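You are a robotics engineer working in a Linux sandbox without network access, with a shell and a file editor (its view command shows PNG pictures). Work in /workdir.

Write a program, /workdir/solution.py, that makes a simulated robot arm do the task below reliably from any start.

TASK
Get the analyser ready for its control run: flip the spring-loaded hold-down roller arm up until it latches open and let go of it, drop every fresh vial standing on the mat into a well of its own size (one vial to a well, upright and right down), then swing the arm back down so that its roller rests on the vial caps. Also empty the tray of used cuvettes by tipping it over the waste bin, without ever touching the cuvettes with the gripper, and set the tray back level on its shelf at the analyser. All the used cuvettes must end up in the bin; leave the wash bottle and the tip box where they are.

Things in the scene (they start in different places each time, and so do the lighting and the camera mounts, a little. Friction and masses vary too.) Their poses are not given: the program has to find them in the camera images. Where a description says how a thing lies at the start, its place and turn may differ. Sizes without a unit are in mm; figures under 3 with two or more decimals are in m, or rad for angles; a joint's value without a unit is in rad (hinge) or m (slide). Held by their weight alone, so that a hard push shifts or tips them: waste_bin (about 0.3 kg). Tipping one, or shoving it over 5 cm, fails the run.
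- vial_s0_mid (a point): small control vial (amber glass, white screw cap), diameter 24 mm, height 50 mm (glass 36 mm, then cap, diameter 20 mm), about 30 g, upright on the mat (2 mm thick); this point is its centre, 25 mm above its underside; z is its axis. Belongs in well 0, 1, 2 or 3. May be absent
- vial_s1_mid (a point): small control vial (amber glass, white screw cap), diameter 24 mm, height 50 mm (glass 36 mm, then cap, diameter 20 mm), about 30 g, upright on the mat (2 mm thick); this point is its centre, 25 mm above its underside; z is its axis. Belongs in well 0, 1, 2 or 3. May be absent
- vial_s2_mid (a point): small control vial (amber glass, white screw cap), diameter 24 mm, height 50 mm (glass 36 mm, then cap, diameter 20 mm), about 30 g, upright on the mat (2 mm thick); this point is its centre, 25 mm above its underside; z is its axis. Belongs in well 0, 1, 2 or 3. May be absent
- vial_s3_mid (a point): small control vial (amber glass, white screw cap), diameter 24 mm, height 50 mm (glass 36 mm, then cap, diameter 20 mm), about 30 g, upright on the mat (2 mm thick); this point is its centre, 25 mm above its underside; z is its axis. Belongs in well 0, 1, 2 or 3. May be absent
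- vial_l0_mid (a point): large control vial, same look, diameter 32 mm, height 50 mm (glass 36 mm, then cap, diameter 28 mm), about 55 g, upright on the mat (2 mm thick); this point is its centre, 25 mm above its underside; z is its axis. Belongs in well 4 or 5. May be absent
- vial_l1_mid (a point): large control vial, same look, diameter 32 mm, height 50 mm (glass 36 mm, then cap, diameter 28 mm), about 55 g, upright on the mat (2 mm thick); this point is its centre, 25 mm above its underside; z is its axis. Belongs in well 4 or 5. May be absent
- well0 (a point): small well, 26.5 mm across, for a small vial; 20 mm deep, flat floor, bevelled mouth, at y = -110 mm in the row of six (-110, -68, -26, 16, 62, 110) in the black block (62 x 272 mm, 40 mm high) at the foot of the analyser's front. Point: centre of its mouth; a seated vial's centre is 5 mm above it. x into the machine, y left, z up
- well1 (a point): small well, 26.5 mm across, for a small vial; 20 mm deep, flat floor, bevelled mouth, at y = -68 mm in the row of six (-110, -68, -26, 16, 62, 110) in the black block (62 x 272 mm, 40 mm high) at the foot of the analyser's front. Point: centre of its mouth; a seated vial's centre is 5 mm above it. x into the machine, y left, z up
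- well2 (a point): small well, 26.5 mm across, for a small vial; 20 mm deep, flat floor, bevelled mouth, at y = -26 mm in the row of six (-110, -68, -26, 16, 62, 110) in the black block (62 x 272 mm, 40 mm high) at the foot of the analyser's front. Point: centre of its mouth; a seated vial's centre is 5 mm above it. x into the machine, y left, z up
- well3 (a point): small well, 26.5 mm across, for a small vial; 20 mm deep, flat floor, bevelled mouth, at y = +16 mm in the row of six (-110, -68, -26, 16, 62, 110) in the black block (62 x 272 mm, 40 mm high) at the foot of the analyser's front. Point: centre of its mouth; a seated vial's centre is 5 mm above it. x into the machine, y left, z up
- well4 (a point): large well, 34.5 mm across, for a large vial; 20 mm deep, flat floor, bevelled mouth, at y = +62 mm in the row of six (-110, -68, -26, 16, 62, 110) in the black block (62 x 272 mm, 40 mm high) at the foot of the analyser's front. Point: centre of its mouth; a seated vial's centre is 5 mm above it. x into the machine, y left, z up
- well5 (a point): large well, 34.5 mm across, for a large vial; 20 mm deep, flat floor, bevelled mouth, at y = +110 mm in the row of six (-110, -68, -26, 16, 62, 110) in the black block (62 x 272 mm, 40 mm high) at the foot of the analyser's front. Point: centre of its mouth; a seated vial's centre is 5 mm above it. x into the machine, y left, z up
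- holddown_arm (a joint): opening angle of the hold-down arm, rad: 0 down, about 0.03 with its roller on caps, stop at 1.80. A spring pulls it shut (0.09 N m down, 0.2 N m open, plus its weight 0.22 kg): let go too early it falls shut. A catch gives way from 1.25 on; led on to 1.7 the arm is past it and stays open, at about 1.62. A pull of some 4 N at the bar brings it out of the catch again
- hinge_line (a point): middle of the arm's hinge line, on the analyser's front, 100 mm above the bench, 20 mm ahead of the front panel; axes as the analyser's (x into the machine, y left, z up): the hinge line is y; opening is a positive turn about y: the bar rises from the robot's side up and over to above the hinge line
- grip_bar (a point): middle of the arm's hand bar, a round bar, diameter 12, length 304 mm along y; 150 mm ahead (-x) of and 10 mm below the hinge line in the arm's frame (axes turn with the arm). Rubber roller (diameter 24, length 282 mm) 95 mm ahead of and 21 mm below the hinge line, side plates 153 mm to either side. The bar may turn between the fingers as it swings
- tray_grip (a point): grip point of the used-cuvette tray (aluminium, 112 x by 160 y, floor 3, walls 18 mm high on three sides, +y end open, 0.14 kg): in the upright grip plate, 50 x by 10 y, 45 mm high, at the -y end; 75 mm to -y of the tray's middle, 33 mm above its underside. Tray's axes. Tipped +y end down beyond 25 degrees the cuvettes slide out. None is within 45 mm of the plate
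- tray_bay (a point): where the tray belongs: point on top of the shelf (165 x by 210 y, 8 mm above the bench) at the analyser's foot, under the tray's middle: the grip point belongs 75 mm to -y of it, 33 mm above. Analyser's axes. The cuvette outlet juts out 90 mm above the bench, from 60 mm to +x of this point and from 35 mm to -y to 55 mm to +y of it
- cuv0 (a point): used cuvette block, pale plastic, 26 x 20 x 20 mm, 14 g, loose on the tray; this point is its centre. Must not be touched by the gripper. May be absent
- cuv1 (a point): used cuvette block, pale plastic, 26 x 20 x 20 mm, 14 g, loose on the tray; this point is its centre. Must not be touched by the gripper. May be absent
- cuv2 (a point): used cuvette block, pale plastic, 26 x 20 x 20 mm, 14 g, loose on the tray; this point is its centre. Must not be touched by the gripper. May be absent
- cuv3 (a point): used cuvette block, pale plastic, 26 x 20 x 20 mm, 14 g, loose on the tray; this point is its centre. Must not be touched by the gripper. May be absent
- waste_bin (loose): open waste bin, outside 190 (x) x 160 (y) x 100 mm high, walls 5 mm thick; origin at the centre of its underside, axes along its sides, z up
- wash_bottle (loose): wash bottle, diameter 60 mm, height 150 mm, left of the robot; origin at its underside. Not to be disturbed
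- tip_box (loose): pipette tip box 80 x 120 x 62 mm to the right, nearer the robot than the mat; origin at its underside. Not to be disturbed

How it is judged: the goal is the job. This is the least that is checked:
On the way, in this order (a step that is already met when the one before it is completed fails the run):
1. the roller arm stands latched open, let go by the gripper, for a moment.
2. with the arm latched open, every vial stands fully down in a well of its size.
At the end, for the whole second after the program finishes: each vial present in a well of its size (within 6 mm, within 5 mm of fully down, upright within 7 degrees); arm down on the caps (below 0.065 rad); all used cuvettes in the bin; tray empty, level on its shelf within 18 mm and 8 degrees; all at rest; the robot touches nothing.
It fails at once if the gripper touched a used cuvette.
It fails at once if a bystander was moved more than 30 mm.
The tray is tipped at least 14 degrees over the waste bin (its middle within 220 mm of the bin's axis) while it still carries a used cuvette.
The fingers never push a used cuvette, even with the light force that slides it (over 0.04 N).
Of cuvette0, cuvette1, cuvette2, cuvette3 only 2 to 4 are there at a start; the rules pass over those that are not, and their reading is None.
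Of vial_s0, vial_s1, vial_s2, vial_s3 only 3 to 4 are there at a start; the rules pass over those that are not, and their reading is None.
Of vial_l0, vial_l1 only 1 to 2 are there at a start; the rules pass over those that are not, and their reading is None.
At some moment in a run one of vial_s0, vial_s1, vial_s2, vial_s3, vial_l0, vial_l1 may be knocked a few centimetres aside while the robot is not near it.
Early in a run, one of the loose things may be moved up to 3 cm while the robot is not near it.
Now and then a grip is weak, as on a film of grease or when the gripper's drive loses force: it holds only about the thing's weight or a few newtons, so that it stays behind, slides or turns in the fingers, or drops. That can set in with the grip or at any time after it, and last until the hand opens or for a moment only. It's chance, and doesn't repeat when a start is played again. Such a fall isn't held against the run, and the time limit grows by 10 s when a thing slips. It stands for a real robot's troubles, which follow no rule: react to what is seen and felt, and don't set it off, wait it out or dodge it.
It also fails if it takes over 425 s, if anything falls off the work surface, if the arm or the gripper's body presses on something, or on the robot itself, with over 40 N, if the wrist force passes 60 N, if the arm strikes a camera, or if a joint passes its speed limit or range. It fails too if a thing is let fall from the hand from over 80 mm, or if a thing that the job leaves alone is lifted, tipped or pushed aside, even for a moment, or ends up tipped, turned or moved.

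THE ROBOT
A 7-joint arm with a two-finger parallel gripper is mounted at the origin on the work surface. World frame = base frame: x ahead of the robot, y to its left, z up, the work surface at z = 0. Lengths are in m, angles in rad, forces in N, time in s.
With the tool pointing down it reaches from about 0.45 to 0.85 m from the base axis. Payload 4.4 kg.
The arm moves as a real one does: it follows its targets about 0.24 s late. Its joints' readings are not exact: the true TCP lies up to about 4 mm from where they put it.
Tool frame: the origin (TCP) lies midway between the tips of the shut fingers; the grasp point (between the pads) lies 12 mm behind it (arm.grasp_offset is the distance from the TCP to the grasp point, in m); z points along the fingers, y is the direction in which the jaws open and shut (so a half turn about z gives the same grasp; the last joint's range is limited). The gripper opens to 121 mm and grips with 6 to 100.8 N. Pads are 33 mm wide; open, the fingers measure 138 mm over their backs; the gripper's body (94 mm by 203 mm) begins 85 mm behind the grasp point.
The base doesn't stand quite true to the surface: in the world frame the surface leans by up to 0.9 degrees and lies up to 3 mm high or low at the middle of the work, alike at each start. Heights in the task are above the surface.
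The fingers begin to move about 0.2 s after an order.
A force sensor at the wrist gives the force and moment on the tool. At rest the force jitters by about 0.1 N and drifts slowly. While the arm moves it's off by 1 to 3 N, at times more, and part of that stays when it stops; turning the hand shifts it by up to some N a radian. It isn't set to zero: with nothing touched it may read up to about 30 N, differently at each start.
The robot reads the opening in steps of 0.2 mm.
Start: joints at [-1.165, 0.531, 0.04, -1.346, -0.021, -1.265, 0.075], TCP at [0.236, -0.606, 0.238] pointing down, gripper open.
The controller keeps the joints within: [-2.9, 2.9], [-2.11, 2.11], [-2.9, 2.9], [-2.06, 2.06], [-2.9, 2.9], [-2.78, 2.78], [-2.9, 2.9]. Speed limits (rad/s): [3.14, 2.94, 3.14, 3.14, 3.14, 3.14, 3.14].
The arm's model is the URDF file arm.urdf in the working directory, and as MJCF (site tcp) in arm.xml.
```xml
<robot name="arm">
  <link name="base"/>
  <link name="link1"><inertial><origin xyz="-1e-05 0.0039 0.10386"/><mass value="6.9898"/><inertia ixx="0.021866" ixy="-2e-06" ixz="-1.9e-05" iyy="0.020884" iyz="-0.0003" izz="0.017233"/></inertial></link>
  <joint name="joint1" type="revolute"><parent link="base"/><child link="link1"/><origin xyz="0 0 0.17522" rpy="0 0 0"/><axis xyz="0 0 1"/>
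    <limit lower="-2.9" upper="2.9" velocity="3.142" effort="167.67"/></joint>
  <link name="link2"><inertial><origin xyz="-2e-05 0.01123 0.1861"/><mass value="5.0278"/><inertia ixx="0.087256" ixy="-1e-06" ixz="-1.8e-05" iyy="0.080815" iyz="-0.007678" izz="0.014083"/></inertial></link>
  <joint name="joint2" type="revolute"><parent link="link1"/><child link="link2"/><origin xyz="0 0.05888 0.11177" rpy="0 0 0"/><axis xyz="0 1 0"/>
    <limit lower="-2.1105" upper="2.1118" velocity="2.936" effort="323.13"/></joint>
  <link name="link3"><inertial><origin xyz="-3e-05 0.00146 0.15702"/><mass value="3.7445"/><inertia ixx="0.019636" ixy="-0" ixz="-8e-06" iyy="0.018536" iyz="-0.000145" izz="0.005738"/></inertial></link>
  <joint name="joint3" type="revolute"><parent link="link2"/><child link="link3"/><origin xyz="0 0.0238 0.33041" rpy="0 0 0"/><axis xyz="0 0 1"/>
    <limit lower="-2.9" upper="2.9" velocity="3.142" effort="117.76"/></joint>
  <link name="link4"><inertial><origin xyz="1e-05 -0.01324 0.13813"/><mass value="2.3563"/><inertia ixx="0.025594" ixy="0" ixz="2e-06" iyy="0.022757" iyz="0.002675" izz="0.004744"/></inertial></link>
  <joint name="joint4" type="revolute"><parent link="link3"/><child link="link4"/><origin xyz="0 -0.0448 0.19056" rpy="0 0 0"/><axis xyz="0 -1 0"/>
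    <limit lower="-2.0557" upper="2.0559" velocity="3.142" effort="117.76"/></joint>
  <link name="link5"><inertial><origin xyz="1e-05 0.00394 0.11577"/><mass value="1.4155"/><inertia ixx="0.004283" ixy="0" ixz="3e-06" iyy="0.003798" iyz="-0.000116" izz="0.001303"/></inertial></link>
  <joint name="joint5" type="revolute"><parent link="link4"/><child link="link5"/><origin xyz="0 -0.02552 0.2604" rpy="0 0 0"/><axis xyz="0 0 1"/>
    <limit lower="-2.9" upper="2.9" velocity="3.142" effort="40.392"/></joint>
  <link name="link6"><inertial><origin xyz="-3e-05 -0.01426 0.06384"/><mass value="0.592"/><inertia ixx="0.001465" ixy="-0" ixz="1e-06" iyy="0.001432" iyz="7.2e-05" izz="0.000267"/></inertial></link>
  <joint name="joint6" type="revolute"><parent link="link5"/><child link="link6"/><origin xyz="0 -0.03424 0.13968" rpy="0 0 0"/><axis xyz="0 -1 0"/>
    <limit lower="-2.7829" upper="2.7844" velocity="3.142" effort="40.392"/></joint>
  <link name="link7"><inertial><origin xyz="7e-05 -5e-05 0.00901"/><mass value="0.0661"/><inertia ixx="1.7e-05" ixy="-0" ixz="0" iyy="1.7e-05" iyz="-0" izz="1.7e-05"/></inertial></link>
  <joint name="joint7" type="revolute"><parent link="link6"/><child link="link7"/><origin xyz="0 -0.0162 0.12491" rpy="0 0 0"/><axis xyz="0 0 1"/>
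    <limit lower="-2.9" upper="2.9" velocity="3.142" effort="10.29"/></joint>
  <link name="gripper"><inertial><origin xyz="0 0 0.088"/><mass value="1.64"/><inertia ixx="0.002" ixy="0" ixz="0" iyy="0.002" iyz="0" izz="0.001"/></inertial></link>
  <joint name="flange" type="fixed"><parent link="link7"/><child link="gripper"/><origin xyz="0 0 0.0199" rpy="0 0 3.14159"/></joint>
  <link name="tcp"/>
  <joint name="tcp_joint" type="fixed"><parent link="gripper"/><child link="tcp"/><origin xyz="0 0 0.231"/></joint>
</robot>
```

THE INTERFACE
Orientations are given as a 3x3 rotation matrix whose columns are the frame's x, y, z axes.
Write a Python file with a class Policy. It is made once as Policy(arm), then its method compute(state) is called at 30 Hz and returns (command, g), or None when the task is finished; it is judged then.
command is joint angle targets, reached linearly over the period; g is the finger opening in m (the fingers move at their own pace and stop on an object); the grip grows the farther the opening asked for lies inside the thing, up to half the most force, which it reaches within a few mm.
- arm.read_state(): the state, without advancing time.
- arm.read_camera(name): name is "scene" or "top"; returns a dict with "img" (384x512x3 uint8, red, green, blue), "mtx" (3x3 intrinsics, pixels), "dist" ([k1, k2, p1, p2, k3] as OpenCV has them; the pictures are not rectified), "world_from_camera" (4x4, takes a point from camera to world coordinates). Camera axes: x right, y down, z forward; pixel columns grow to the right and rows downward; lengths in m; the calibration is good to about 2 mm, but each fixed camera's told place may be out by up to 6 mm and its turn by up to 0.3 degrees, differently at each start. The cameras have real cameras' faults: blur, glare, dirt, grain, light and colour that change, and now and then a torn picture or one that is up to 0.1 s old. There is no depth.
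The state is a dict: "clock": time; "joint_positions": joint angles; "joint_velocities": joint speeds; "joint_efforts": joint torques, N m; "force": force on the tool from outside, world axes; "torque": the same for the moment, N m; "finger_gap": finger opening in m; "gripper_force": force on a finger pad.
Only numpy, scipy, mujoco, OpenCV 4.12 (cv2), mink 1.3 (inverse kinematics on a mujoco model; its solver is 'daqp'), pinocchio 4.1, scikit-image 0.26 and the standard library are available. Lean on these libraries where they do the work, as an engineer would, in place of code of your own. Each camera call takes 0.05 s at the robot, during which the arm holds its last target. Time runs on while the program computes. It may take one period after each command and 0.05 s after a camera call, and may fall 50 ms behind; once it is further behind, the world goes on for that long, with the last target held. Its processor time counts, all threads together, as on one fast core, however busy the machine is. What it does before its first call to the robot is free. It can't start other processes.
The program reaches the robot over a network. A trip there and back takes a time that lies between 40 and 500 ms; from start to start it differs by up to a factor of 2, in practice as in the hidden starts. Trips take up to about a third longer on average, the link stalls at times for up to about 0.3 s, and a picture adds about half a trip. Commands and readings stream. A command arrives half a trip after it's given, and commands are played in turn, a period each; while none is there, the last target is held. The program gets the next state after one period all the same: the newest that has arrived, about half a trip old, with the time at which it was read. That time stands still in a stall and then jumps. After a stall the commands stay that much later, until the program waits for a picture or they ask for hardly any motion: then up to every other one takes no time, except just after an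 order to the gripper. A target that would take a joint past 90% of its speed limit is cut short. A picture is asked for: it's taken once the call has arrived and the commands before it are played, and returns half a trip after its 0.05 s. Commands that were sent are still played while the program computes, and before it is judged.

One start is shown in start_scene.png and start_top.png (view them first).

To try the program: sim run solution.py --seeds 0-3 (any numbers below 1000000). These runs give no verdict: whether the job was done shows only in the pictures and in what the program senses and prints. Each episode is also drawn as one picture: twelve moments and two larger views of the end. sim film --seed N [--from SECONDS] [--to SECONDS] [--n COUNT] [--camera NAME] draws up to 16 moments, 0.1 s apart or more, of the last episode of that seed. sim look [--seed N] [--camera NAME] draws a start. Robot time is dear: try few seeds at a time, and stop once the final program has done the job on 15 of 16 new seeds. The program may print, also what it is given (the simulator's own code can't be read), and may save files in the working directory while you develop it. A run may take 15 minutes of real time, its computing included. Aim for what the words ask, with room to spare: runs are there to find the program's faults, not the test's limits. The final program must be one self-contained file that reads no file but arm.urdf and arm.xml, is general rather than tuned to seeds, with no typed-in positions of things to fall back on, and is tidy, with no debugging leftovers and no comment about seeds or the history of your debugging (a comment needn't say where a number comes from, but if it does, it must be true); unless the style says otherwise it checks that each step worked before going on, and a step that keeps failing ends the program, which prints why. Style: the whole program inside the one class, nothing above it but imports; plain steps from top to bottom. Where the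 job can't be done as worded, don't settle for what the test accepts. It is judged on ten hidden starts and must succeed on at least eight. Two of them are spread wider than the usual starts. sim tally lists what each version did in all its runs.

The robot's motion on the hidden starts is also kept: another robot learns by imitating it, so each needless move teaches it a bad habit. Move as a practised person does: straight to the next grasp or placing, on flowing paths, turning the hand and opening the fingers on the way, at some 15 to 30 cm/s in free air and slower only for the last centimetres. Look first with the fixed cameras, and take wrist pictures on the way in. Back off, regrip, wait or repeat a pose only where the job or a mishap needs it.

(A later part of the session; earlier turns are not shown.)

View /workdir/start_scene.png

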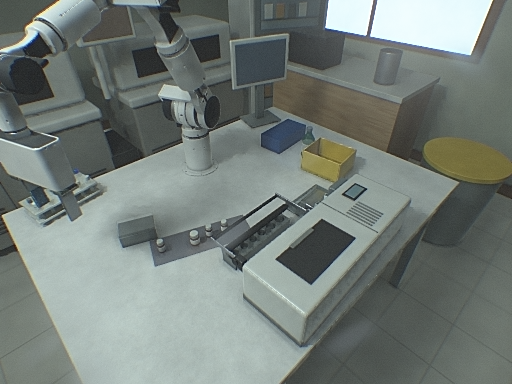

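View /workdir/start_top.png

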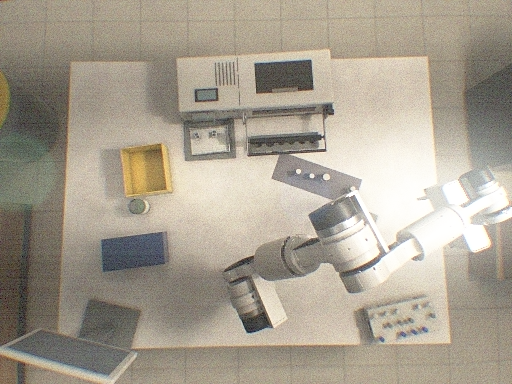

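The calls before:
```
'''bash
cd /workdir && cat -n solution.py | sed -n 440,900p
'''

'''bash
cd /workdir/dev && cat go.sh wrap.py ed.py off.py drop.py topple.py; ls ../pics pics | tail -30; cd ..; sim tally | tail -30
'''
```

```text
   440	            poses.append(pose)
   441	        window = np.hanning(13)
   442	        ticks = np.arange(-4 * self.PERIOD, times[-1] + 6 * self.PERIOD, self.PERIOD)
   443	        path = np.transpose([np.interp(ticks, times, column) for column in np.transpose(poses)])
   444	        for pose in convolve1d(path, window / window.sum(), axis=0, mode="nearest"):
   445	            if until and until():
   446	                return
   447	            yield self.order(pose)
   448	
   449	    def hold(self, seconds, until=None):
   450	        for _ in range(round(seconds / self.PERIOD)):
   451	            if until and until():
   452	                return
   453	            yield self.order(self.hand)
   454	
   455	    def has_arrived(self):
   456	        """Whether the readings, which come late, show that the move just ordered is over."""
   457	        tcp, _ = self.hand_frame(self.state["joint_positions"])
   458	        return abs(tcp[2] - self.hand[2]) < 0.008 and abs(self.state["joint_velocities"]).max() < 0.025
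   459	
   460	    def grip(self, width, gap=None):
   461	        """Shuts the fingers on a thing of this width; true if they hold it. A feeble grip is taken again."""
   462	        gap = gap or width - self.SQUEEZE
   463	        yield from self.hold(0.07, until=lambda: self.hand[6] < width)
   464	        for _ in range(2):
   465	            self.hand = self.with_gap(self.hand, gap)
   466	            yield from self.hold(1.6, until=lambda: self.state["finger_gap"] < width + 0.0006)
   467	            yield from self.hold(0.4, until=lambda: self.state["gripper_force"] > 4)
   468	            if self.hand_is_empty() or self.state["finger_gap"] > width + 0.002:
   469	                return False
   470	            if self.state["gripper_force"] > 4:
   471	                return True
   472	            yield from self.release(width + 0.008)
   473	            yield from self.hold(1.0, until=lambda: self.state["finger_gap"] > width + 0.004)
   474	        return False
   475	
   476	    def release(self, gap):
   477	        seconds = 0.25 + abs(gap - self.hand[6]) / 0.12
   478	        yield from self.hold(0.1)
   479	        self.hand = self.with_gap(self.hand, gap)
   480	        yield from self.hold(seconds)
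   481	
   482	    def hand_is_empty(self):
   483	        return self.state["gripper_force"] < 0.02 and self.state["finger_gap"] < self.hand[6] + 0.0003
   484	
   485	    # ------------------------------------------------------------------ keeping track
   486	
   487	    def correct_hand(self, directions, misses, accuracy):
   488	        """Kalman update of the hand's offset: along these directions it lies `misses` from where it was taken to be."""
   489	        slopes, misses = np.atleast_2d(directions) / accuracy, np.atleast_1d(misses) / accuracy
   490	        self.offset_cov = np.linalg.inv(np.linalg.inv(self.offset_cov + np.eye(3) * 0.0007 ** 2) + slopes.T @ slopes)
   491	        change = self.offset_cov @ slopes.T @ misses
   492	        self.offset = self.offset + change
   493	        self.hand = self.hand + np.r_[change, np.zeros(5)]
   494	
   495	    def feel_bar(self, bar_x):
   496	        """Shut on the bar, the fingers pull the yielding robot arm to the bar's true x."""
   497	        tcp, _ = self.hand_frame(self.state["joint_positions"])
   498	        self.correct_hand([1, 0, 0], bar_x - tcp[0], 0.0004)
   499	
   500	    def feel_vial(self, vial):
   501	        """Shuts the fingers slowly: the gap at the first touch tells how far aside the hand stands."""
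   502	        free = self.hand[6]
   503	        for tick in range(60):
   504	            gap = self.state["finger_gap"]
   505	            if self.state["gripper_force"] > 0.01:
   506	                tcp, axes = self.hand_frame(self.state["joint_positions"])
   507	                aside = ((gap + free) / 2 - vial["size"]) / 2
   508	                jaws = -axes[:, 1]
   509	                self.correct_hand(jaws, aside - (tcp[:2] - vial["place"]) @ jaws[:2], 0.0004 + (free - gap) / 6)
   510	                return
   511	            free = min(free, gap)
   512	            yield self.order(self.with_gap(self.hand, max(self.hand[6] - 0.0013 * (tick > 2), vial["size"] - self.SQUEEZE)))
   513	
   514	    def sight_hand(self, view):
   515	        """Corrects the hand's offset by the upright edges and the near rim of the gripper's body."""
   516	        tcp, axes = self.hand_frame(view["joints"])
   517	        half, corner, rim = np.array([0.0318, 0.1021]), 0.007, -0.2302
   518	        eye = ((view["place"] - tcp) @ axes)[:2]
   519	        x, y = near = np.sign(eye)
   520	        parts = [self.line((x * half[0], -0.085, rim), (x * half[0], 0.085, rim), 14, x),
   521	                 self.line((-0.018, y * half[1], rim), (0.018, y * half[1], rim), 4, -y)]
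   522	        for middle in near * (half - corner) * [[1, -1], [-1, 1]]:
   523	            across = (eye - middle)[::-1] * [-1, 1] / np.linalg.norm(eye - middle)
   524	            side = np.sign(across @ middle)
   525	            edge = middle + side * corner * across
   526	            parts.append(self.line((*edge, -0.135), (*edge, -0.22), 10, side))
   527	        body = np.vstack(parts)
   528	        places, directions = body[:, :3] @ axes.T + tcp + self.BODY_SEEN_AT, body[:, 3:6] @ axes.T
   529	        here, normals = self.edge_normals(view, places, directions)
   530	        slopes = np.transpose([((self.project(view, places + 0.001 * way) - here) * normals).sum(1) / 0.001 for way in np.eye(3)])
   531	        change, accuracy = np.zeros(3), 1.5
   532	        for reach, tolerance in ((4, 2), (2, 1), (1.5, 0.6)):
   533	            pixels, _, weights = self.find_edges(view, places + change, directions, body[:, 6], reach)
   534	            misses = ((pixels - here) * normals).sum(1)
   535	            for _ in range(4):
   536	                trust = weights / (1 + ((misses - slopes @ change) / tolerance) ** 2)
   537	                weighted = slopes.T * (trust / accuracy) ** 2
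   538	                change = np.linalg.solve(weighted @ slopes + np.linalg.inv(self.offset_cov), weighted @ misses)
   539	        self.dbg = trust.mean()
   540	        if trust.mean() > 0.3:
   541	            self.correct_hand(slopes * trust[:, None], misses * trust, accuracy)
   542	
   543	    def arm_is_up(self, top):
   544	        """Whether a top picture shows the black roller at its latched place rather than over the wells."""
   545	        light = []
   546	        for angle in (self.LATCHED, self.ON_CAPS):
   547	            roller = self.on_arm(self.ROLLER, angle) + np.outer(np.linspace(-0.135, 0.135, 40), [0, 1, 0])
   548	            roller = roller[self.visible(top, roller, with_arm=False)]
   549	            strips = self.sample(top["grey"], self.project(top, roller + np.array([[[-0.005, 0, 0]], [[0.006, 0, 0]]])))
   550	            light.append(np.median(strips.max(0)))
   551	        self.dbg = light + [len(roller)]
   552	        return light[0] < light[1]
   553	
   554	    def roller_rise(self, scene):
   555	        """How far a scene picture shows the roller above where it rests on seated caps."""
   556	        edge = self.on_arm(self.ROLLER, self.ON_CAPS) + [-0.010, 0, 0.0066]
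   557	        edge = self.line(edge + [0, 0.15, 0], edge - [0, 0.13, 0], 24, 1)
   558	        pixels, normals, weights = self.find_edges(scene, edge[:, :3], edge[:, 3:6], edge[:, 6], 4)
   559	        here = self.project(scene, edge[:, :3])
   560	        per_mm = ((self.project(scene, edge[:, :3] + [0, 0, 0.001]) - here) * normals).sum(1)
   561	        rises = (0.001 * ((pixels - here) * normals).sum(1) / per_mm)[(weights > 0.5) & self.visible(scene, edge[:, :3], with_arm=False)]
   562	        return np.percentile(rises, 25) if len(rises) else 0.0
   563	
   564	    def list_vials(self, top, scene=None):
   565	        """Brings the list of vials to be loaded up to date, and swivels the elbow for the nearest.
   566	
   567	        The top camera is the more exact. Where it cannot see, the older list and the scene camera fill in.
   568	        """
   569	        def near(place, things, distance):
   570	            return any(np.linalg.norm(place - thing["place"]) < distance for thing in things)
   571	
   572	        older, from_above, from_the_side = self.vials, self.find_caps(top), self.find_caps(scene) if scene else []
   573	        self.vials = [cap for cap in from_above if cap["sure"]]
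   574	        self.vial_count = max(self.vial_count, self.loaded() + len(self.vials))
   575	        self.vials += [vial for vial in older if not near(vial["place"], self.vials, 0.02)
   576	                       and not self.visible(top, np.array([[*vial["place"], 0.052]]))[0]]
   577	        self.vials += [cap for cap in from_the_side if cap["sure"] and not near(cap["place"], self.vials, 0.045)]
   578	        # Off the mat a white cap shows only faintly; it counts if a vial is missing and both cameras agree.
   579	        for cap in sorted(from_above, key=lambda cap: -cap["quality"]):
   580	            if (self.loaded() + len(self.vials) < self.vial_count and near(cap["place"], from_the_side, 0.005)
   581	                    and not near(cap["place"], self.vials + self.phantoms, 0.022)):
   582	                self.vials.append(cap)
   583	        if scene:
   584	            self.confirm_vials(scene)
   585	        self.swivel_for(*(vial["place"] for vial in self.vials))
   586	
   587	    def swivel_for(self, *places):
   588	        """Swings the elbow out far enough for the upright hand to reach down to these places."""
   589	        radius = min((np.hypot(*(self.origin + self.axes @ [*place, 0])[:2]) for place in places), default=1)
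   590	        if radius < 0.385:
   591	            raise self.GiveUp("a vial is too near the robot's base")
   592	        self.swivel = max(self.swivel, np.interp(radius, [0.385, 0.41, 0.44, 0.46], [1.25, 0.85, 0.52, 0.35]))
   593	
   594	    def confirm_vials(self, scene):
   595	        """Marks the vials that a scene picture shows in their places; false if one has plainly gone."""
   596	        gone = False
   597	        for vial in self.vials:
   598	            cap = np.r_[vial["place"], self.MAT_TOP + self.VIAL_HEIGHT]
   599	            middle, _, quality, _ = self.fit_cap(scene, cap, self.CAP_RADII[vial["size"]], sized=True)
   600	            vial["dbg"] = quality, np.linalg.norm(middle - cap), self.visible(scene, cap[None])[0]
   601	            in_view = self.visible(scene, cap[None])[0]
   602	            vial["just_seen"] = in_view and quality > 0.28 and np.linalg.norm(middle - cap) < 0.004
   603	            gone |= in_view and quality < 0.15
   604	        return not gone
   605	
   606	    # ------------------------------------------------------------------ pictures
   607	
   608	    def picture(self, name):
   609	        """A picture with its camera's corrected place, and the robot's state when it was taken."""
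   610	        view = dict(self.arm.read_camera(name), name=name)
   611	        self.state = self.arm.read_state()
   612	        view["joints"] = self.state["joint_positions"]
   613	        view["img"] = view["img"].astype(np.float32)
   614	        view["grey"] = view["img"] @ np.float32([0.25, 0.5, 0.25])
   615	        view["mtx"] = view["mtx"] * (1 + np.diag([self.FOCAL_ERROR, self.FOCAL_ERROR, 0]))
   616	        told = view["world_from_camera"]
   617	        view["place"], view["axes"] = self.cameras.get(name, (told[:3, 3], told[:3, :3]))
   618	        return view
   619	
   620	    @staticmethod
   621	    def project(view, points):
   622	        local = (points - view["place"]) @ view["axes"]
   623	        flat = local[..., :2] / local[..., 2:]
   624	        r2 = flat[..., :1] ** 2 + flat[..., 1:] ** 2
   625	        k1, k2, _, _, k3 = view["dist"]
   626	        return flat * (1 + r2 * (k1 + r2 * (k2 + r2 * k3))) * np.diag(view["mtx"])[:2] + view["mtx"][:2, 2]
   627	
   628	    @staticmethod
   629	    def unproject(view, pixel, height):
   630	        flat = cv2.undistortPoints(np.array([[pixel]], float), view["mtx"], view["dist"])[0, 0]
   631	        ray = view["axes"] @ [*flat, 1]
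   632	        return view["place"] + ray * (height - view["place"][2]) / ray[2]
   633	
   634	    @staticmethod
   635	    def sample(image, pixels):
   636	        return cv2.remap(image, pixels.astype(np.float32), None, cv2.INTER_LINEAR, borderMode=cv2.BORDER_REPLICATE)
   637	
   638	    @staticmethod
   639	    def turned(yaw):
   640	        return Rotation.from_euler("z", yaw).as_matrix()
   641	
   642	    def visible(self, view, points, with_gripper=True, with_arm=True):
   643	        """Which points neither the robot nor the hold-down arm hides, both taken as capsules."""
   644	        tcp, axes = self.hand_frame(view["joints"])
   645	        links = (self.measured.data.xpos - self.origin) @ self.axes
   646	        across = self.measured.data.xmat.reshape(-1, 3, 3)[:, :, 1] @ self.axes
   647	        capsules = [(links[2], links[3], 0.07), (links[3] + 0.02 * across[4], links[4] + 0.06 * across[4], 0.06),
   648	                    (links[4] + 0.0 * across[4], links[4] + 0.115 * across[4], 0.068),
   649	                    (links[4], links[5], 0.04), (links[5], links[6], 0.052),
   650	                    (links[6] - 0.03 * across[6], links[6] + 0.07 * across[6], 0.05),
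   651	                    (links[6], links[7], 0.04), (links[7], tcp - 0.25 * axes[:, 2], 0.03)]
   652	        if with_gripper:
   653	            capsules += [(tcp + axes @ [0, -0.075, z], tcp + axes @ [0, 0.075, z], 0.036) for z in (-0.14, -0.175, -0.21)]
   654	            capsules += [(tcp + axes @ [x, y, 0], tcp + axes @ [x, y, -0.11], 0.011)
   655	                         for x in (-0.009, 0.009) for y in (-0.022, 0.022)]
   656	        if with_arm:
   657	            side = np.array([0, 0.153, 0])
   658	            bar, roller = (self.on_arm(part, self.arm_angle) for part in (self.BAR, self.ROLLER))
   659	            hinge = np.array([0, 0, self.HINGE_Z])
   660	            capsules += [(bar - side, bar + side, 0.008), (roller - side, roller + side, 0.014),
   661	                         (hinge - side, bar - side, 0.013)]
   662	        start, end, radius = map(np.array, zip(*capsules))
   663	        rays = view["place"] - points
   664	        rays /= np.linalg.norm(rays, axis=1, keepdims=True)
   665	        rays = rays[:, None]
   666	        ahead, along = start - points[:, None], np.broadcast_to(end - start, (len(points), len(start), 3))
   667	        flat_ahead, flat_along = (v - (v * rays).sum(2, keepdims=True) * rays for v in (ahead, along))
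   668	        share = np.clip(-(flat_ahead * flat_along).sum(2) / (flat_along ** 2).sum(2), 0, 1)[..., None]
   669	        in_front = ((ahead + share * along) * rays).sum(2) > 0
   670	        return ~(in_front & (np.linalg.norm(flat_ahead + share * flat_along, axis=2) < radius)).any(1)
< truncated lines 232-254 >
   694	        smooth = cv2.GaussianBlur(np.log(view["grey"] + 12), (0, 0), 1.2)
   695	        slope = np.dstack(np.gradient(smooth)[::-1])
   696	        slope /= np.sqrt((slope ** 2).sum(2, keepdims=True) + 0.03 ** 2)
   697	        shifts = np.array(np.meshgrid(xs, ys, 0.0)).reshape(3, -1).T
   698	        best = (None, -1)
   699	        for yaw in yaws:
   700	            places, directions = model[:, :3] @ self.turned(yaw).T, model[:, 3:6] @ self.turned(yaw).T
   701	            _, normals = self.edge_normals(view, places + shifts.mean(0), directions)
   702	            found = self.sample(slope, self.project(view, places + shifts[:, None]))
   703	            scores = np.einsum("spk,pk->s", found, normals * model[:, 6:]) / len(model)
   704	            if scores.max() > best[1]:
   705	                best = (np.array([*shifts[scores.argmax(), :2], yaw]), scores.max())
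   706	        return best
   707	
   708	    def find_edges(self, view, places, directions, kinds, reach, contrast=12):
   709	        """Each model point's edge within `reach` pixels: its pixel, its normal and a weight."""
   710	        pixels, normals = self.edge_normals(view, places, directions)
   711	        steps = np.arange(-reach - 1.5, reach + 1.51, 0.25)
   712	        across = pixels[:, None] + normals[:, None] * steps[:, None]
   713	        along = (normals[:, ::-1] * [1, -1])[:, None]
   714	        profile = np.mean([self.sample(view["grey"], across + k * along) for k in (-0.8, 0, 0.8)], axis=0)
   715	        rise = profile[:, 9:-3] - profile[:, 3:-9]
   716	        dip = (profile[:, 12:] + profile[:, :-12]) / 2 - profile[:, 6:-6]
   717	        strength = np.where(kinds[:, None] == 2, dip, rise * kinds[:, None])
   718	        peak = strength.argmax(1)
   719	        inner = np.clip(peak, 1, strength.shape[1] - 2)
   720	        left, top, right = (strength[np.arange(len(peak)), inner + k] for k in (-1, 0, 1))
   721	        shift = steps[6 + inner] + 0.125 * (left - right) / np.minimum(left - 2 * top + right, -1e-6) * (peak == inner)
   722	        return pixels + normals * shift[:, None], normals, np.clip(top / contrast, 0, 1) * (peak == inner)
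   723	
   724	    # ------------------------------------------------------------------ the analyser and the hand
   725	
   726	    @staticmethod
   727	    def circle(middle, radius, first, last, count, kind):
   728	        """A level arc between two angles in degrees; kind 1 is dark inside."""
   729	        angles = np.radians(np.linspace(first, last, count))
   730	        cos, sin, one = np.cos(angles), np.sin(angles), np.ones(count)
   731	        return np.c_[middle + radius * np.c_[cos, sin, 0 * one], -sin, cos, 0 * one, kind * one]
   732	
   733	    def analyser_model(self, camera):
   734	        """The edges that a camera sees of the analyser with its arm down, as measured in pictures."""
   735	        lid, x, z = self.LID, self.ROW_X, self.BLOCK_TOP
   736	        hatch = self.rectangle(*self.HATCH, 14, 1)
   737	        parts = [hatch[:45], hatch[53:], self.rectangle(*self.DISPLAY, 6, 1),
   738	                 self.line((0.03, 0.1724, lid), (0.22, 0.1724, lid), 8, 2)]
   739	        parts += [self.line((0.11, y, lid), (0.2, y, lid), 3, 2) for y in 0.1872 + 0.014 * np.arange(6)]
   740	        if camera == "top":
   741	            block = self.rectangle(x - 0.031, x + 0.031, -0.136, 0.136, z, 10, 1)
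   742	            shelf = self.rectangle(*self.SHELF, 8, 1)
   743	            return np.vstack(parts + [block[:4], block[10:20], block[26:], shelf[:6], shelf[18:]]
   744	                             + [self.line((-0.0834, -0.15, 0.0793), (-0.0834, 0.15, 0.0793), 8, 1)])
   745	        wells = [self.circle([x, y, z], size / 2 + 0.0015, -110, 110, 7, 1) for y, size in self.WELLS.items()]
   746	        return np.vstack(parts + wells[:5] + [self.line((-0.105, 0.15, 0.0829), (-0.105, -0.12, 0.0829), 12, 1),
   747	                                              self.line((-0.15, -0.15, 0.0857), (-0.15, 0.15, 0.0857), 10, 2)])
   748	
   749	    def find_analyser(self, views):
   750	        """Fits the analyser's frame and a correction of each camera to both pictures at once."""
   751	        outline = np.vstack([self.rectangle(*self.HATCH, 4, 1), self.rectangle(*self.DISPLAY, 2, 1),
   752	                             self.rectangle(*self.SHELF, 3, 1)[6:]])
   753	        rough, score = self.search_outline(views[1], outline, np.arange(0.5, 0.85, 0.008),
   754	                                           np.arange(-0.45, 0.2, 0.008), np.arange(-0.36, 0.37, 0.04))
   755	        if score < 0.5:
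   756	            return False
   757	        models = [self.analyser_model(view["name"]) for view in views]
   758	        lean = Rotation.from_rotvec(self.BENCH_LEAN)
   759	        spread = np.tile([0.0035] * 3 + [0.002] * 3 + [0.3], 2)
   760	
   761	        def unpack(fit):
   762	            """fit: x, y, yaw, then for each camera its shift, its turn and how far its edges bleed."""
   763	            origin = lean.apply([fit[0] - 0.6, fit[1], 0]) + [0.6, 0, self.BENCH_HEIGHT]
   764	            axes = lean.as_matrix() @ self.turned(fit[2])
   765	            for view, error in zip(views, fit[3:].reshape(2, 7)):
   766	                told = view["world_from_camera"]
   767	                view["place"] = (told[:3, 3] + error[:3] - origin) @ axes
   768	                view["axes"] = axes.T @ told[:3, :3] @ cv2.Rodrigues(error[3:6])[0]
   769	            return origin, axes
   770	
   771	        def misfit(fit, edges):
   772	            unpack(fit)
   773	            misses = [(((self.project(view, model[:, :3]) - pixels) * normals).sum(1) + bleed * (model[:, 6] == 1)) * weights / 0.2
   774	                      for view, model, (pixels, normals, weights), bleed in zip(views, models, edges, fit[9::7])]
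   775	            misses = np.concatenate(misses)
   776	            return np.r_[misses / (1 + (misses / 2) ** 2) ** 0.35, fit[3:] / spread]
   777	
   778	        fit = np.r_[rough, np.zeros(14)]
   779	        for reach, kinds in ((6, [1]), (3, [1]), (1.5, [1, 2]), (1.5, [1, 2])):
   780	            unpack(fit)
   781	            edges = [self.find_edges(view, model[:, :3], model[:, 3:6], model[:, 6], reach) for view, model in zip(views, models)]
   782	            for (_, _, weights), model in zip(edges, models):
   783	                weights *= np.isin(model[:, 6], kinds) & ((model[:, 2] > 0.15) | (reach < 6))
   784	            result = least_squares(misfit, fit, args=(edges,), x_scale=np.r_[[0.003] * 3, spread], ftol=1e-3, max_nfev=12)
   785	            fit = result.x
   786	        matched = (abs(result.fun[:-14]) < 2) & (np.concatenate([e[2] for e in edges]) > 0.2)
   787	        self.dbg = fit, score, [part.mean() for part in np.split(matched, [len(models[0])])]
   788	        if min(part.mean() for part in np.split(matched, [len(models[0])])) < 0.6:
   789	            return False
   790	        self.origin, self.axes = (self.turned(-self.BASE_TURN) @ part for part in unpack(fit))
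   791	        self.cameras = {view["name"]: (view["place"], view["axes"]) for view in views}
   792	        return True
   793	
   794	    def on_arm(self, part, angle):
   795	        """Middle of the bar or the roller at an opening angle."""
   796	        cos, sin = np.cos(angle), np.sin(angle)
   797	        return np.array([part[0] * cos + part[1] * sin, 0, self.HINGE_Z - part[0] * sin + part[1] * cos])
   798	
   799	    def hand_frame(self, joints):
   800	        """The TCP and the tool's axes for these joint readings."""
   801	        self.measured.update(joints)
   802	        frame = self.measured.get_transform_frame_to_world("tcp", "site")
   803	        return (frame.translation() - self.origin) @ self.axes + self.offset, self.axes.T @ frame.rotation().as_matrix()
   804	
   805	    # ------------------------------------------------------------------ vials
   806	
   807	    def plan_view(self, view, image, xs, ys, height):
   808	        """The image as it falls on a level plane; rows follow xs and columns ys."""
   809	        grid = np.dstack(np.broadcast_arrays(xs[:, None], ys, height))
   810	        return self.sample(image, self.project(view, grid))
   811	
   812	    def fit_cap(self, view, middle, radius, sized):
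   813	        """Fits a circle to the rim of a white cap: its middle, its radius and how well it shows."""
   814	        ring = self.circle(np.zeros(3), 1, 0, 345, 24, -1)
   815	        white = self.sample(view["grey"], self.project(view, middle + 0.004 * ring[None, :, :3])).mean()
   816	        for reach in (1.5, 1):
   817	            places = middle + radius * ring[:, :3]
   818	            pixels, normals, weights = self.find_edges(view, places, ring[:, 3:6], ring[:, 6], reach, 0.2 * white)
   819	            here = self.project(view, places)
   820	            misses = ((pixels - here) * normals).sum(1)
   821	            slopes = np.transpose([((self.project(view, places + 0.001 * way) - here) * normals).sum(1)
   822	                                   for way in (*np.eye(3)[:2], ring[:, :3])])
   823	            change, stiffness = np.zeros(3), np.diag([0.01, 0.01, 5 if sized else 0.2])
   824	            for _ in range(3):
   825	                trust = weights ** 2 / (1 + ((misses - slopes @ change) / 0.3) ** 2)
   826	                change = np.linalg.solve(slopes.T * trust @ slopes + stiffness, slopes.T * trust @ misses)
   827	            middle, radius = middle + 0.001 * np.r_[change[:2], 0], radius + 0.001 * change[2]
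   828	        return middle, radius, trust.mean(), white
   829	
   830	    def find_caps(self, view):
   831	        """What looks like the cap of a vial standing in front of the block; "sure" if it is one."""
   832	        top = self.MAT_TOP + self.VIAL_HEIGHT
   833	        xs, ys = np.arange(-0.39, -0.125, 0.002), np.arange(-0.5, 0.3, 0.002)
   834	        plan = self.plan_view(view, view["grey"], xs, ys, top)
   835	        slope = np.array(np.gradient(cv2.GaussianBlur(np.log(plan + 12), (0, 0), 0.8)))
   836	        slope /= np.sqrt((slope ** 2).sum(0) + 0.05 ** 2)
   837	        out = np.mgrid[-9:10, -9:10] * 0.002
   838	        distance = np.hypot(*out) + 1e-9
   839	        radii, roundness = self.CAP_RADII, {}
   840	        for size, radius in radii.items():
   841	            rim = np.exp(-((distance - radius) / 0.0015) ** 2)
   842	            roundness[size] = sum(cv2.filter2D(slope[k], -1, -out[k] / distance * rim / rim.sum()) for k in (0, 1))
   843	        best = np.maximum(*roundness.values())
   844	        caps = []
   845	        for i, j in zip(*np.nonzero((best == maximum_filter(best, 11)) & (best > 0.45))):
   846	            bench = np.percentile(plan[max(i - 30, 0):i + 30, max(j - 30, 0):j + 30], 85)
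   847	            if plan[i, j] < 0.8 * bench or xs[i] > -0.14:
   848	                continue
   849	            size = max(radii, key=lambda size: roundness[size][i, j])
   850	            middle, radius, _, _ = self.fit_cap(view, np.array([xs[i], ys[j], top]), radii[size], sized=False)
   851	            size = self.LARGE if radius > 0.0115 else self.SMALL
   852	            middle, _, quality, white = self.fit_cap(view, middle, radii[size], sized=True)
   853	            if quality < 0.35 or (quality < 0.8 and not self.visible(view, middle[None])[0]):
   854	                continue
   855	            bearing = np.degrees(np.arctan2(*(view["place"] - middle)[1::-1]))
   856	            bands = np.array([self.circle([*middle[:2], z], size / 2, bearing - 45, bearing + 45, 5, 0)[:, :3]
   857	                              for z in (0.036, 0.019, 0.004)])
   858	            shoulder, label, foot = self.sample(view["grey"], self.project(view, bands)).mean(1) / white
   859	            if view["name"] == "top":
   860	                sure = quality > 0.68
   861	            else:
   862	                banded = label - shoulder > 0.06 and label - foot > 0.04 and shoulder < 0.68
   863	                sure = banded and white > 0.9 * bench and self.visible(view, np.vstack([middle, bands[:, 2]])).all()
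   864	            caps.append({"place": middle[:2], "size": size, "sure": sure, "quality": quality, "dbg": np.array([quality,white/bench,shoulder,label,foot])})
   865	        return caps
   866	
   867	    def find_fallen_vial(self, top, standing):
   868	        """The vial lying in front of the block, by its stripes: amber foot, label, amber shoulder, cap."""
   869	        xs, ys = np.arange(-0.42, -0.09, 0.002), np.arange(-0.45, 0.23, 0.002)
   870	        plan = self.plan_view(top, top["grey"], xs, ys, 0.02)
   871	        grid = np.dstack(np.broadcast_arrays(xs[16:-16, None], ys[16:-16], 0.02))
   872	        allowed = (grid[..., 0] < -0.133) & self.visible(top, grid[::4, ::4].reshape(-1, 3)).reshape(
   873	            grid[::4, ::4].shape[:2]).repeat(4, 0).repeat(4, 1)[:grid.shape[0], :grid.shape[1]]
   874	        for vial in standing:
   875	            allowed &= np.linalg.norm(grid[..., :2] - vial["place"], axis=2) > 0.025
   876	        x, y = np.mgrid[-49:50, -49:50] * 0.002 / 3
   877	        best, fallen = 0.0, None
   878	        for size in set(self.free_wells.values()):
   879	            for heading in np.radians(np.arange(0, 360, 10)):
   880	                along, across = x * np.cos(heading) + y * np.sin(heading), y * np.cos(heading) - x * np.sin(heading)
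   881	                outside = np.maximum(abs(along) - 0.025, abs(across) - size / 2 + 0.002 * (along > 0.011))
   882	                stripes = np.array([0.3, 0.9, 0.3, 0.95])[np.digitize(along, [-0.019, 0.002, 0.011])]
   883	                drawn = [np.where(outside < 0, stripes, 0.5), outside < 0.002]
   884	                template, mask = (cv2.resize(np.float32(image), (33, 33), interpolation=cv2.INTER_AREA) for image in drawn)
   885	                match = cv2.matchTemplate(plan, cv2.GaussianBlur(template, (0, 0), 0.8), cv2.TM_CCOEFF_NORMED, mask=np.float32(mask > 0.5))
   886	                match = np.nan_to_num(match, posinf=0) * allowed
   887	                if match.max() > best:
   888	                    best = match.max()
   889	                    fallen = {"place": grid.reshape(-1, 3)[match.argmax(), :2], "heading": heading, "size": size}
   890	        self.dbg = best
   891	        return fallen if best > 0.6 else None
   892	
   893	    # ------------------------------------------------------------------ tray and bin
   894	
   895	    def find_tray(self, view):
   896	        """The tray's (x, y, yaw) on or near its shelf, or None."""
   897	        outline = self.rectangle(-0.056, 0.056, -0.08, 0.08, self.BAY[2] + 0.018, 12, -1)
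   898	        outline[24:36, 2], outline[36:, 2] = self.BAY[2] + 0.003, self.BAY[2] + 0.010
   899	        pose, steps = np.r_[self.BAY[:2], 0], np.arange(-10, 11)
   900	        for shift, turn in ((0.004, 0.035), (0.0005, 0.004)):
```

```text
#!/bin/bash
# go.sh seeds [extra.py] : runs the solution with logging
cd /workdir/dev; cat ../solution.py wrap.py $2 > dbg.py; ./run.sh dev/dbg.py $1 r | grep -v SAVED


import pickle, time, os
np.set_printoptions(suppress=True, precision=2, linewidth=200)
Real = Policy
class Policy(Real):
    def __init__(s, arm):
        super().__init__(arm); s.tag=''
        s.fn='/workdir/data/cap_%d_%d.pkl'%(time.time()*1000%1e9,os.getpid()); print('SAVED',s.fn); s.fh=open(s.fn,'wb',buffering=0)
    def compute(s, st):
        c=super().compute(st)
        if s.hand is not None:
            g=s.steps; names=[]
            while g is not None and g.gi_frame is not None: names.append(g.gi_code.co_name); g=g.gi_yieldfrom
            pickle.dump(dict(s.state,hand=s.hand.copy(),p=s.hand_frame(s.state['joint_positions'])[0],q=s.ordered.q,tag='/'.join(names[1:]),off=s.offset),s.fh)
        return c
    def picture(s,name):
        v=super().picture(name)
        pickle.dump(dict({k:v[k] for k in ('dist','world_from_camera')},arm_angle=s.arm_angle,mtx=v['mtx']/(1+np.diag([s.FOCAL_ERROR,s.FOCAL_ERROR,0])),img=v['img'].astype(np.uint8),cam=name,st=s.state,off=s.offset,vials=[dict(x) for x in s.vials],wells=dict(s.free_wells)),s.fh)
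        return v
    def say(s,*a): print('%.1f'%s.state['clock'],*a)
    def arm_is_up(s,v):
        a=super().arm_is_up(v); s.say('up',a,np.array(s.dbg)); return a
    def roller_rise(s,v):
        a=super().roller_rise(v); s.say('rise %.1f'%(a*1e3)); return a
    def find_fallen_vial(s,*v):
        a=super().find_fallen_vial(*v); s.say('fallen',a,s.dbg); return a
    def show(s,n): s.say(n,' '.join('%s(%.0f,%.0f)%s'%('L' if x['size']>.03 else 's',*x['place']*1e3,'' if x.get('just_seen') else '?') for x in s.vials))
    def list_vials(s,*v):
        super().list_vials(*v); s.show('list sw %.2f'%s.swivel)
    def confirm_vials(s,v):
        r=super().confirm_vials(v)
        if not all(x['just_seen'] for x in s.vials): s.show('conf')
        return r
    def correct_hand(s,d,m,a):
        super().correct_hand(d,m,a); s.say('  corr',s.offset*1e3,np.sqrt(np.diag(s.offset_cov))*1e3,'acc %.1f'%(a*1e3) if a<1 else 'trust %.2f'%s.dbg)
    def cuvette_contrast(s,v,t):
        r=super().cuvette_contrast(v,t); s.say('tray',(t-[*s.BAY[:2],0])*1e3,'score %.2f contrast %.2f'%(s.dbg,r)); return r
    def pouring_poses(s,b):
        r=super().pouring_poses(b); s.say('bin',b,'yaw %.1f'%r[0][3],np.array(s.dbg)*1e3); return r
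    def grip(s,*a,**k):
        s.f0=s.state['force']; s.peak=0
        r=yield from super().grip(*a,**k)
        if not r or abs(abs(s.hand[3])-.785)<.6: s.say('grip',r,'gap %.1f f %.1f yaw %.2f'%(s.state['finger_gap']*1e3,s.state['gripper_force'],s.hand[3]))
        return r
    def order(s,p):
        if hasattr(s,'f0'): s.peak=max(s.peak,np.linalg.norm(s.state['force']-s.f0))
        return super().order(p)
    def release(s,*a,**k):
        s.say('release peak %.0f F'%s.peak,(s.state['force']-s.f0).round(1),'gap %.1f f %.1f'%(s.state['finger_gap']*1e3,s.state['gripper_force']))
        yield from super().release(*a,**k)
import re
PATH='/workdir/solution.py'
class Ed:
    def __enter__(e): e.s=open(PATH).read(); return e
    def __exit__(e,t,*a):
        if t is None: open(PATH,'w').write(e.s)
    def rep(e,a,b):
        assert a in e.s,a; e.s=e.s.replace(a,b)
    def fn(e,name,text):
        m=re.search(r'(    @staticmethod\n)?    def %s\(.*?(?=\n    (def |@static|# ---)|\Z)'%name,e.s,re.S); assert m,name
        e.s=e.s[:m.start()]+text.strip('\n')+('\n' if text.strip() else '')+e.s[m.end()+(0 if text.strip() else 1):]
import os,sys,time,pickle,numpy as np,cv2
os.chdir('/workdir'); np.set_printoptions(linewidth=220,suppress=True,precision=2)
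cv2.setNumThreads(1)
from u import loadlog,save
def policy(src=None):
    ns={}; exec(src or open('/workdir/solution.py').read(),ns); return ns['Policy']
class Arm:
    def read_camera(s,n): return s.f[n]
    def read_state(s): return s.st
def start(P,seed,k=0):
    d=pickle.load(open('/workdir/data/s%d.pkl'%seed,'rb')); a=Arm(); a.f={c:d[c][k] for c in ('scene','top')}; a.st=d['st']
    p=P(a); return p,[p.picture(c) for c in ('scene','top')]
def replay(P,name):
    L,pics=loadlog(name); a=Arm(); p=P(a); V=[]
    def view(f):
        a.f={f['cam']:f}; a.st=f['st']; p.arm_angle=f['arm_angle']; w=p.picture(f['cam']); w['rec']=f; return w
    p.find_analyser([view(pics[0]),view(pics[1])])
    return p,[view(f) for f in pics],L
Wrap=Policy
class Policy(Wrap):
    dropped=0; n=0
    def job(s):
        s.look_at_the_bench(); s.when=np.random.default_rng(int(s.origin[0]*1e6)).integers(0,9); yield from s.open_arm(); yield from s.load_vials(); print('loaded',s.free_wells)
    def order(s,pose):
        q,g=super().order(pose)
        if len(s.free_wells)==5 and s.dropped==0 and g<.0315 and abs(g*1e3%8-7)<.01 and pose[2]>.075:
            s.n+=1
            if s.n>s.when: s.dropped=1; s.say('DROP',pose[:3])
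        if 0<s.dropped<9: s.dropped+=1; g+=.012
        return q,g
Wrap=Policy
class Policy(Wrap):
    def job(s):
        s.look_at_the_bench(); yield from s.open_arm()
        rng=np.random.default_rng(int(s.origin[0]*1e6)); allv=sorted(s.vials,key=lambda v:-v['place'][1]); v=allv[0]
        top=s.on_arm(s.BAR,s.LATCHED); g=s.vial_grasp(v,.001); g[3]=0
        yield from s.move((s.raised(s.hand,.04),.16),(s.pose(top+[-.06,0,.03],s.hand[6],yaw=-1.3),.27),(s.raised(g,.06),.27),(g,.08))
        yield from s.grip(v['size'])
        h=s.pose([-.2+rng.uniform(-.02,.02),v['place'][1]+.02,.07],s.hand[6],yaw=rng.uniform(-1,1),roll=-.75)
        yield from s.move((s.raised(s.hand,.06),.16),(s.raised(h,.03),.2),(h,.1)); yield from s.release(.06); yield from s.hold(.5)
        fallen=yield from s.take_stock()
        s.vials=[]
        if fallen:
            s.vials=[]; yield from s.stand_up(fallen,[]); yield from s.take_stock()
film_25_3.png
film_29_0.png
film_29_1.png
film_29_3.png
film_29_5.png
film_33_20.png
film_33_21.png
film_33_22.png
film_33_23.png
film_37_24.png
film_37_25.png
film_37_26.png
film_37_27.png
film_4_0.png
film_4_1.png
film_4_2.png
film_4_3.png
lid.png
look_1.png
look_2.png
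low.png
m.png
m2.png
mscene.png
mtop.png
shelf.png
z1scene.png
z1top.png
z2scene.png
z2top.png
version 1, dev/cap.py: 4 runs, on seeds 0-3; peak wrist force 0 N, highest fall 0 mm, largest shift of a thing to be left alone 0 mm
version 2, dev/cap.py: 12 runs, on seeds 4-15; peak wrist force 0 N, highest fall 0 mm, largest shift of a thing to be left alone 0 mm
version 3, dev/e1.py: 2 runs, on seeds 2; peak wrist force 64 N, highest fall 0 mm, largest shift of a thing to be left alone 0 mm
version 4, dev/e1.py: 1 runs, on seeds 2; peak wrist force 62 N, highest fall 0 mm, largest shift of a thing to be left alone 0 mm
version 5, dev/dbg.py: 1 runs, on seeds 2; peak wrist force 4 N, highest fall 0 mm, largest shift of a thing to be left alone 0 mm
version 6, dev/dbg.py: 1 runs, on seeds 2; peak wrist force 39 N, highest fall 71 mm, largest shift of a thing to be left alone 0 mm
version 7, dev/dbg.py: 4 runs, on seeds 0-3; peak wrist force 56 N, highest fall 4 mm, largest shift of a thing to be left alone 0 mm
version 8, dev/dbg.py: 4 runs, on seeds 0-1,3,5; peak wrist force 24 N, highest fall 94 mm, largest shift of a thing to be left alone 0 mm
version 9, dev/dbg.py: 4 runs, on seeds 20-23; peak wrist force 19 N, highest fall 51 mm, largest shift of a thing to be left alone 0 mm
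version 10, dev/dbg.py: 4 runs, on seeds 24-27; peak wrist force 33 N, highest fall 27 mm, largest shift of a thing to be left alone 0 mm
The program as it stands hasn't run.
ls: cannot access 'pics': No such file or directory
```

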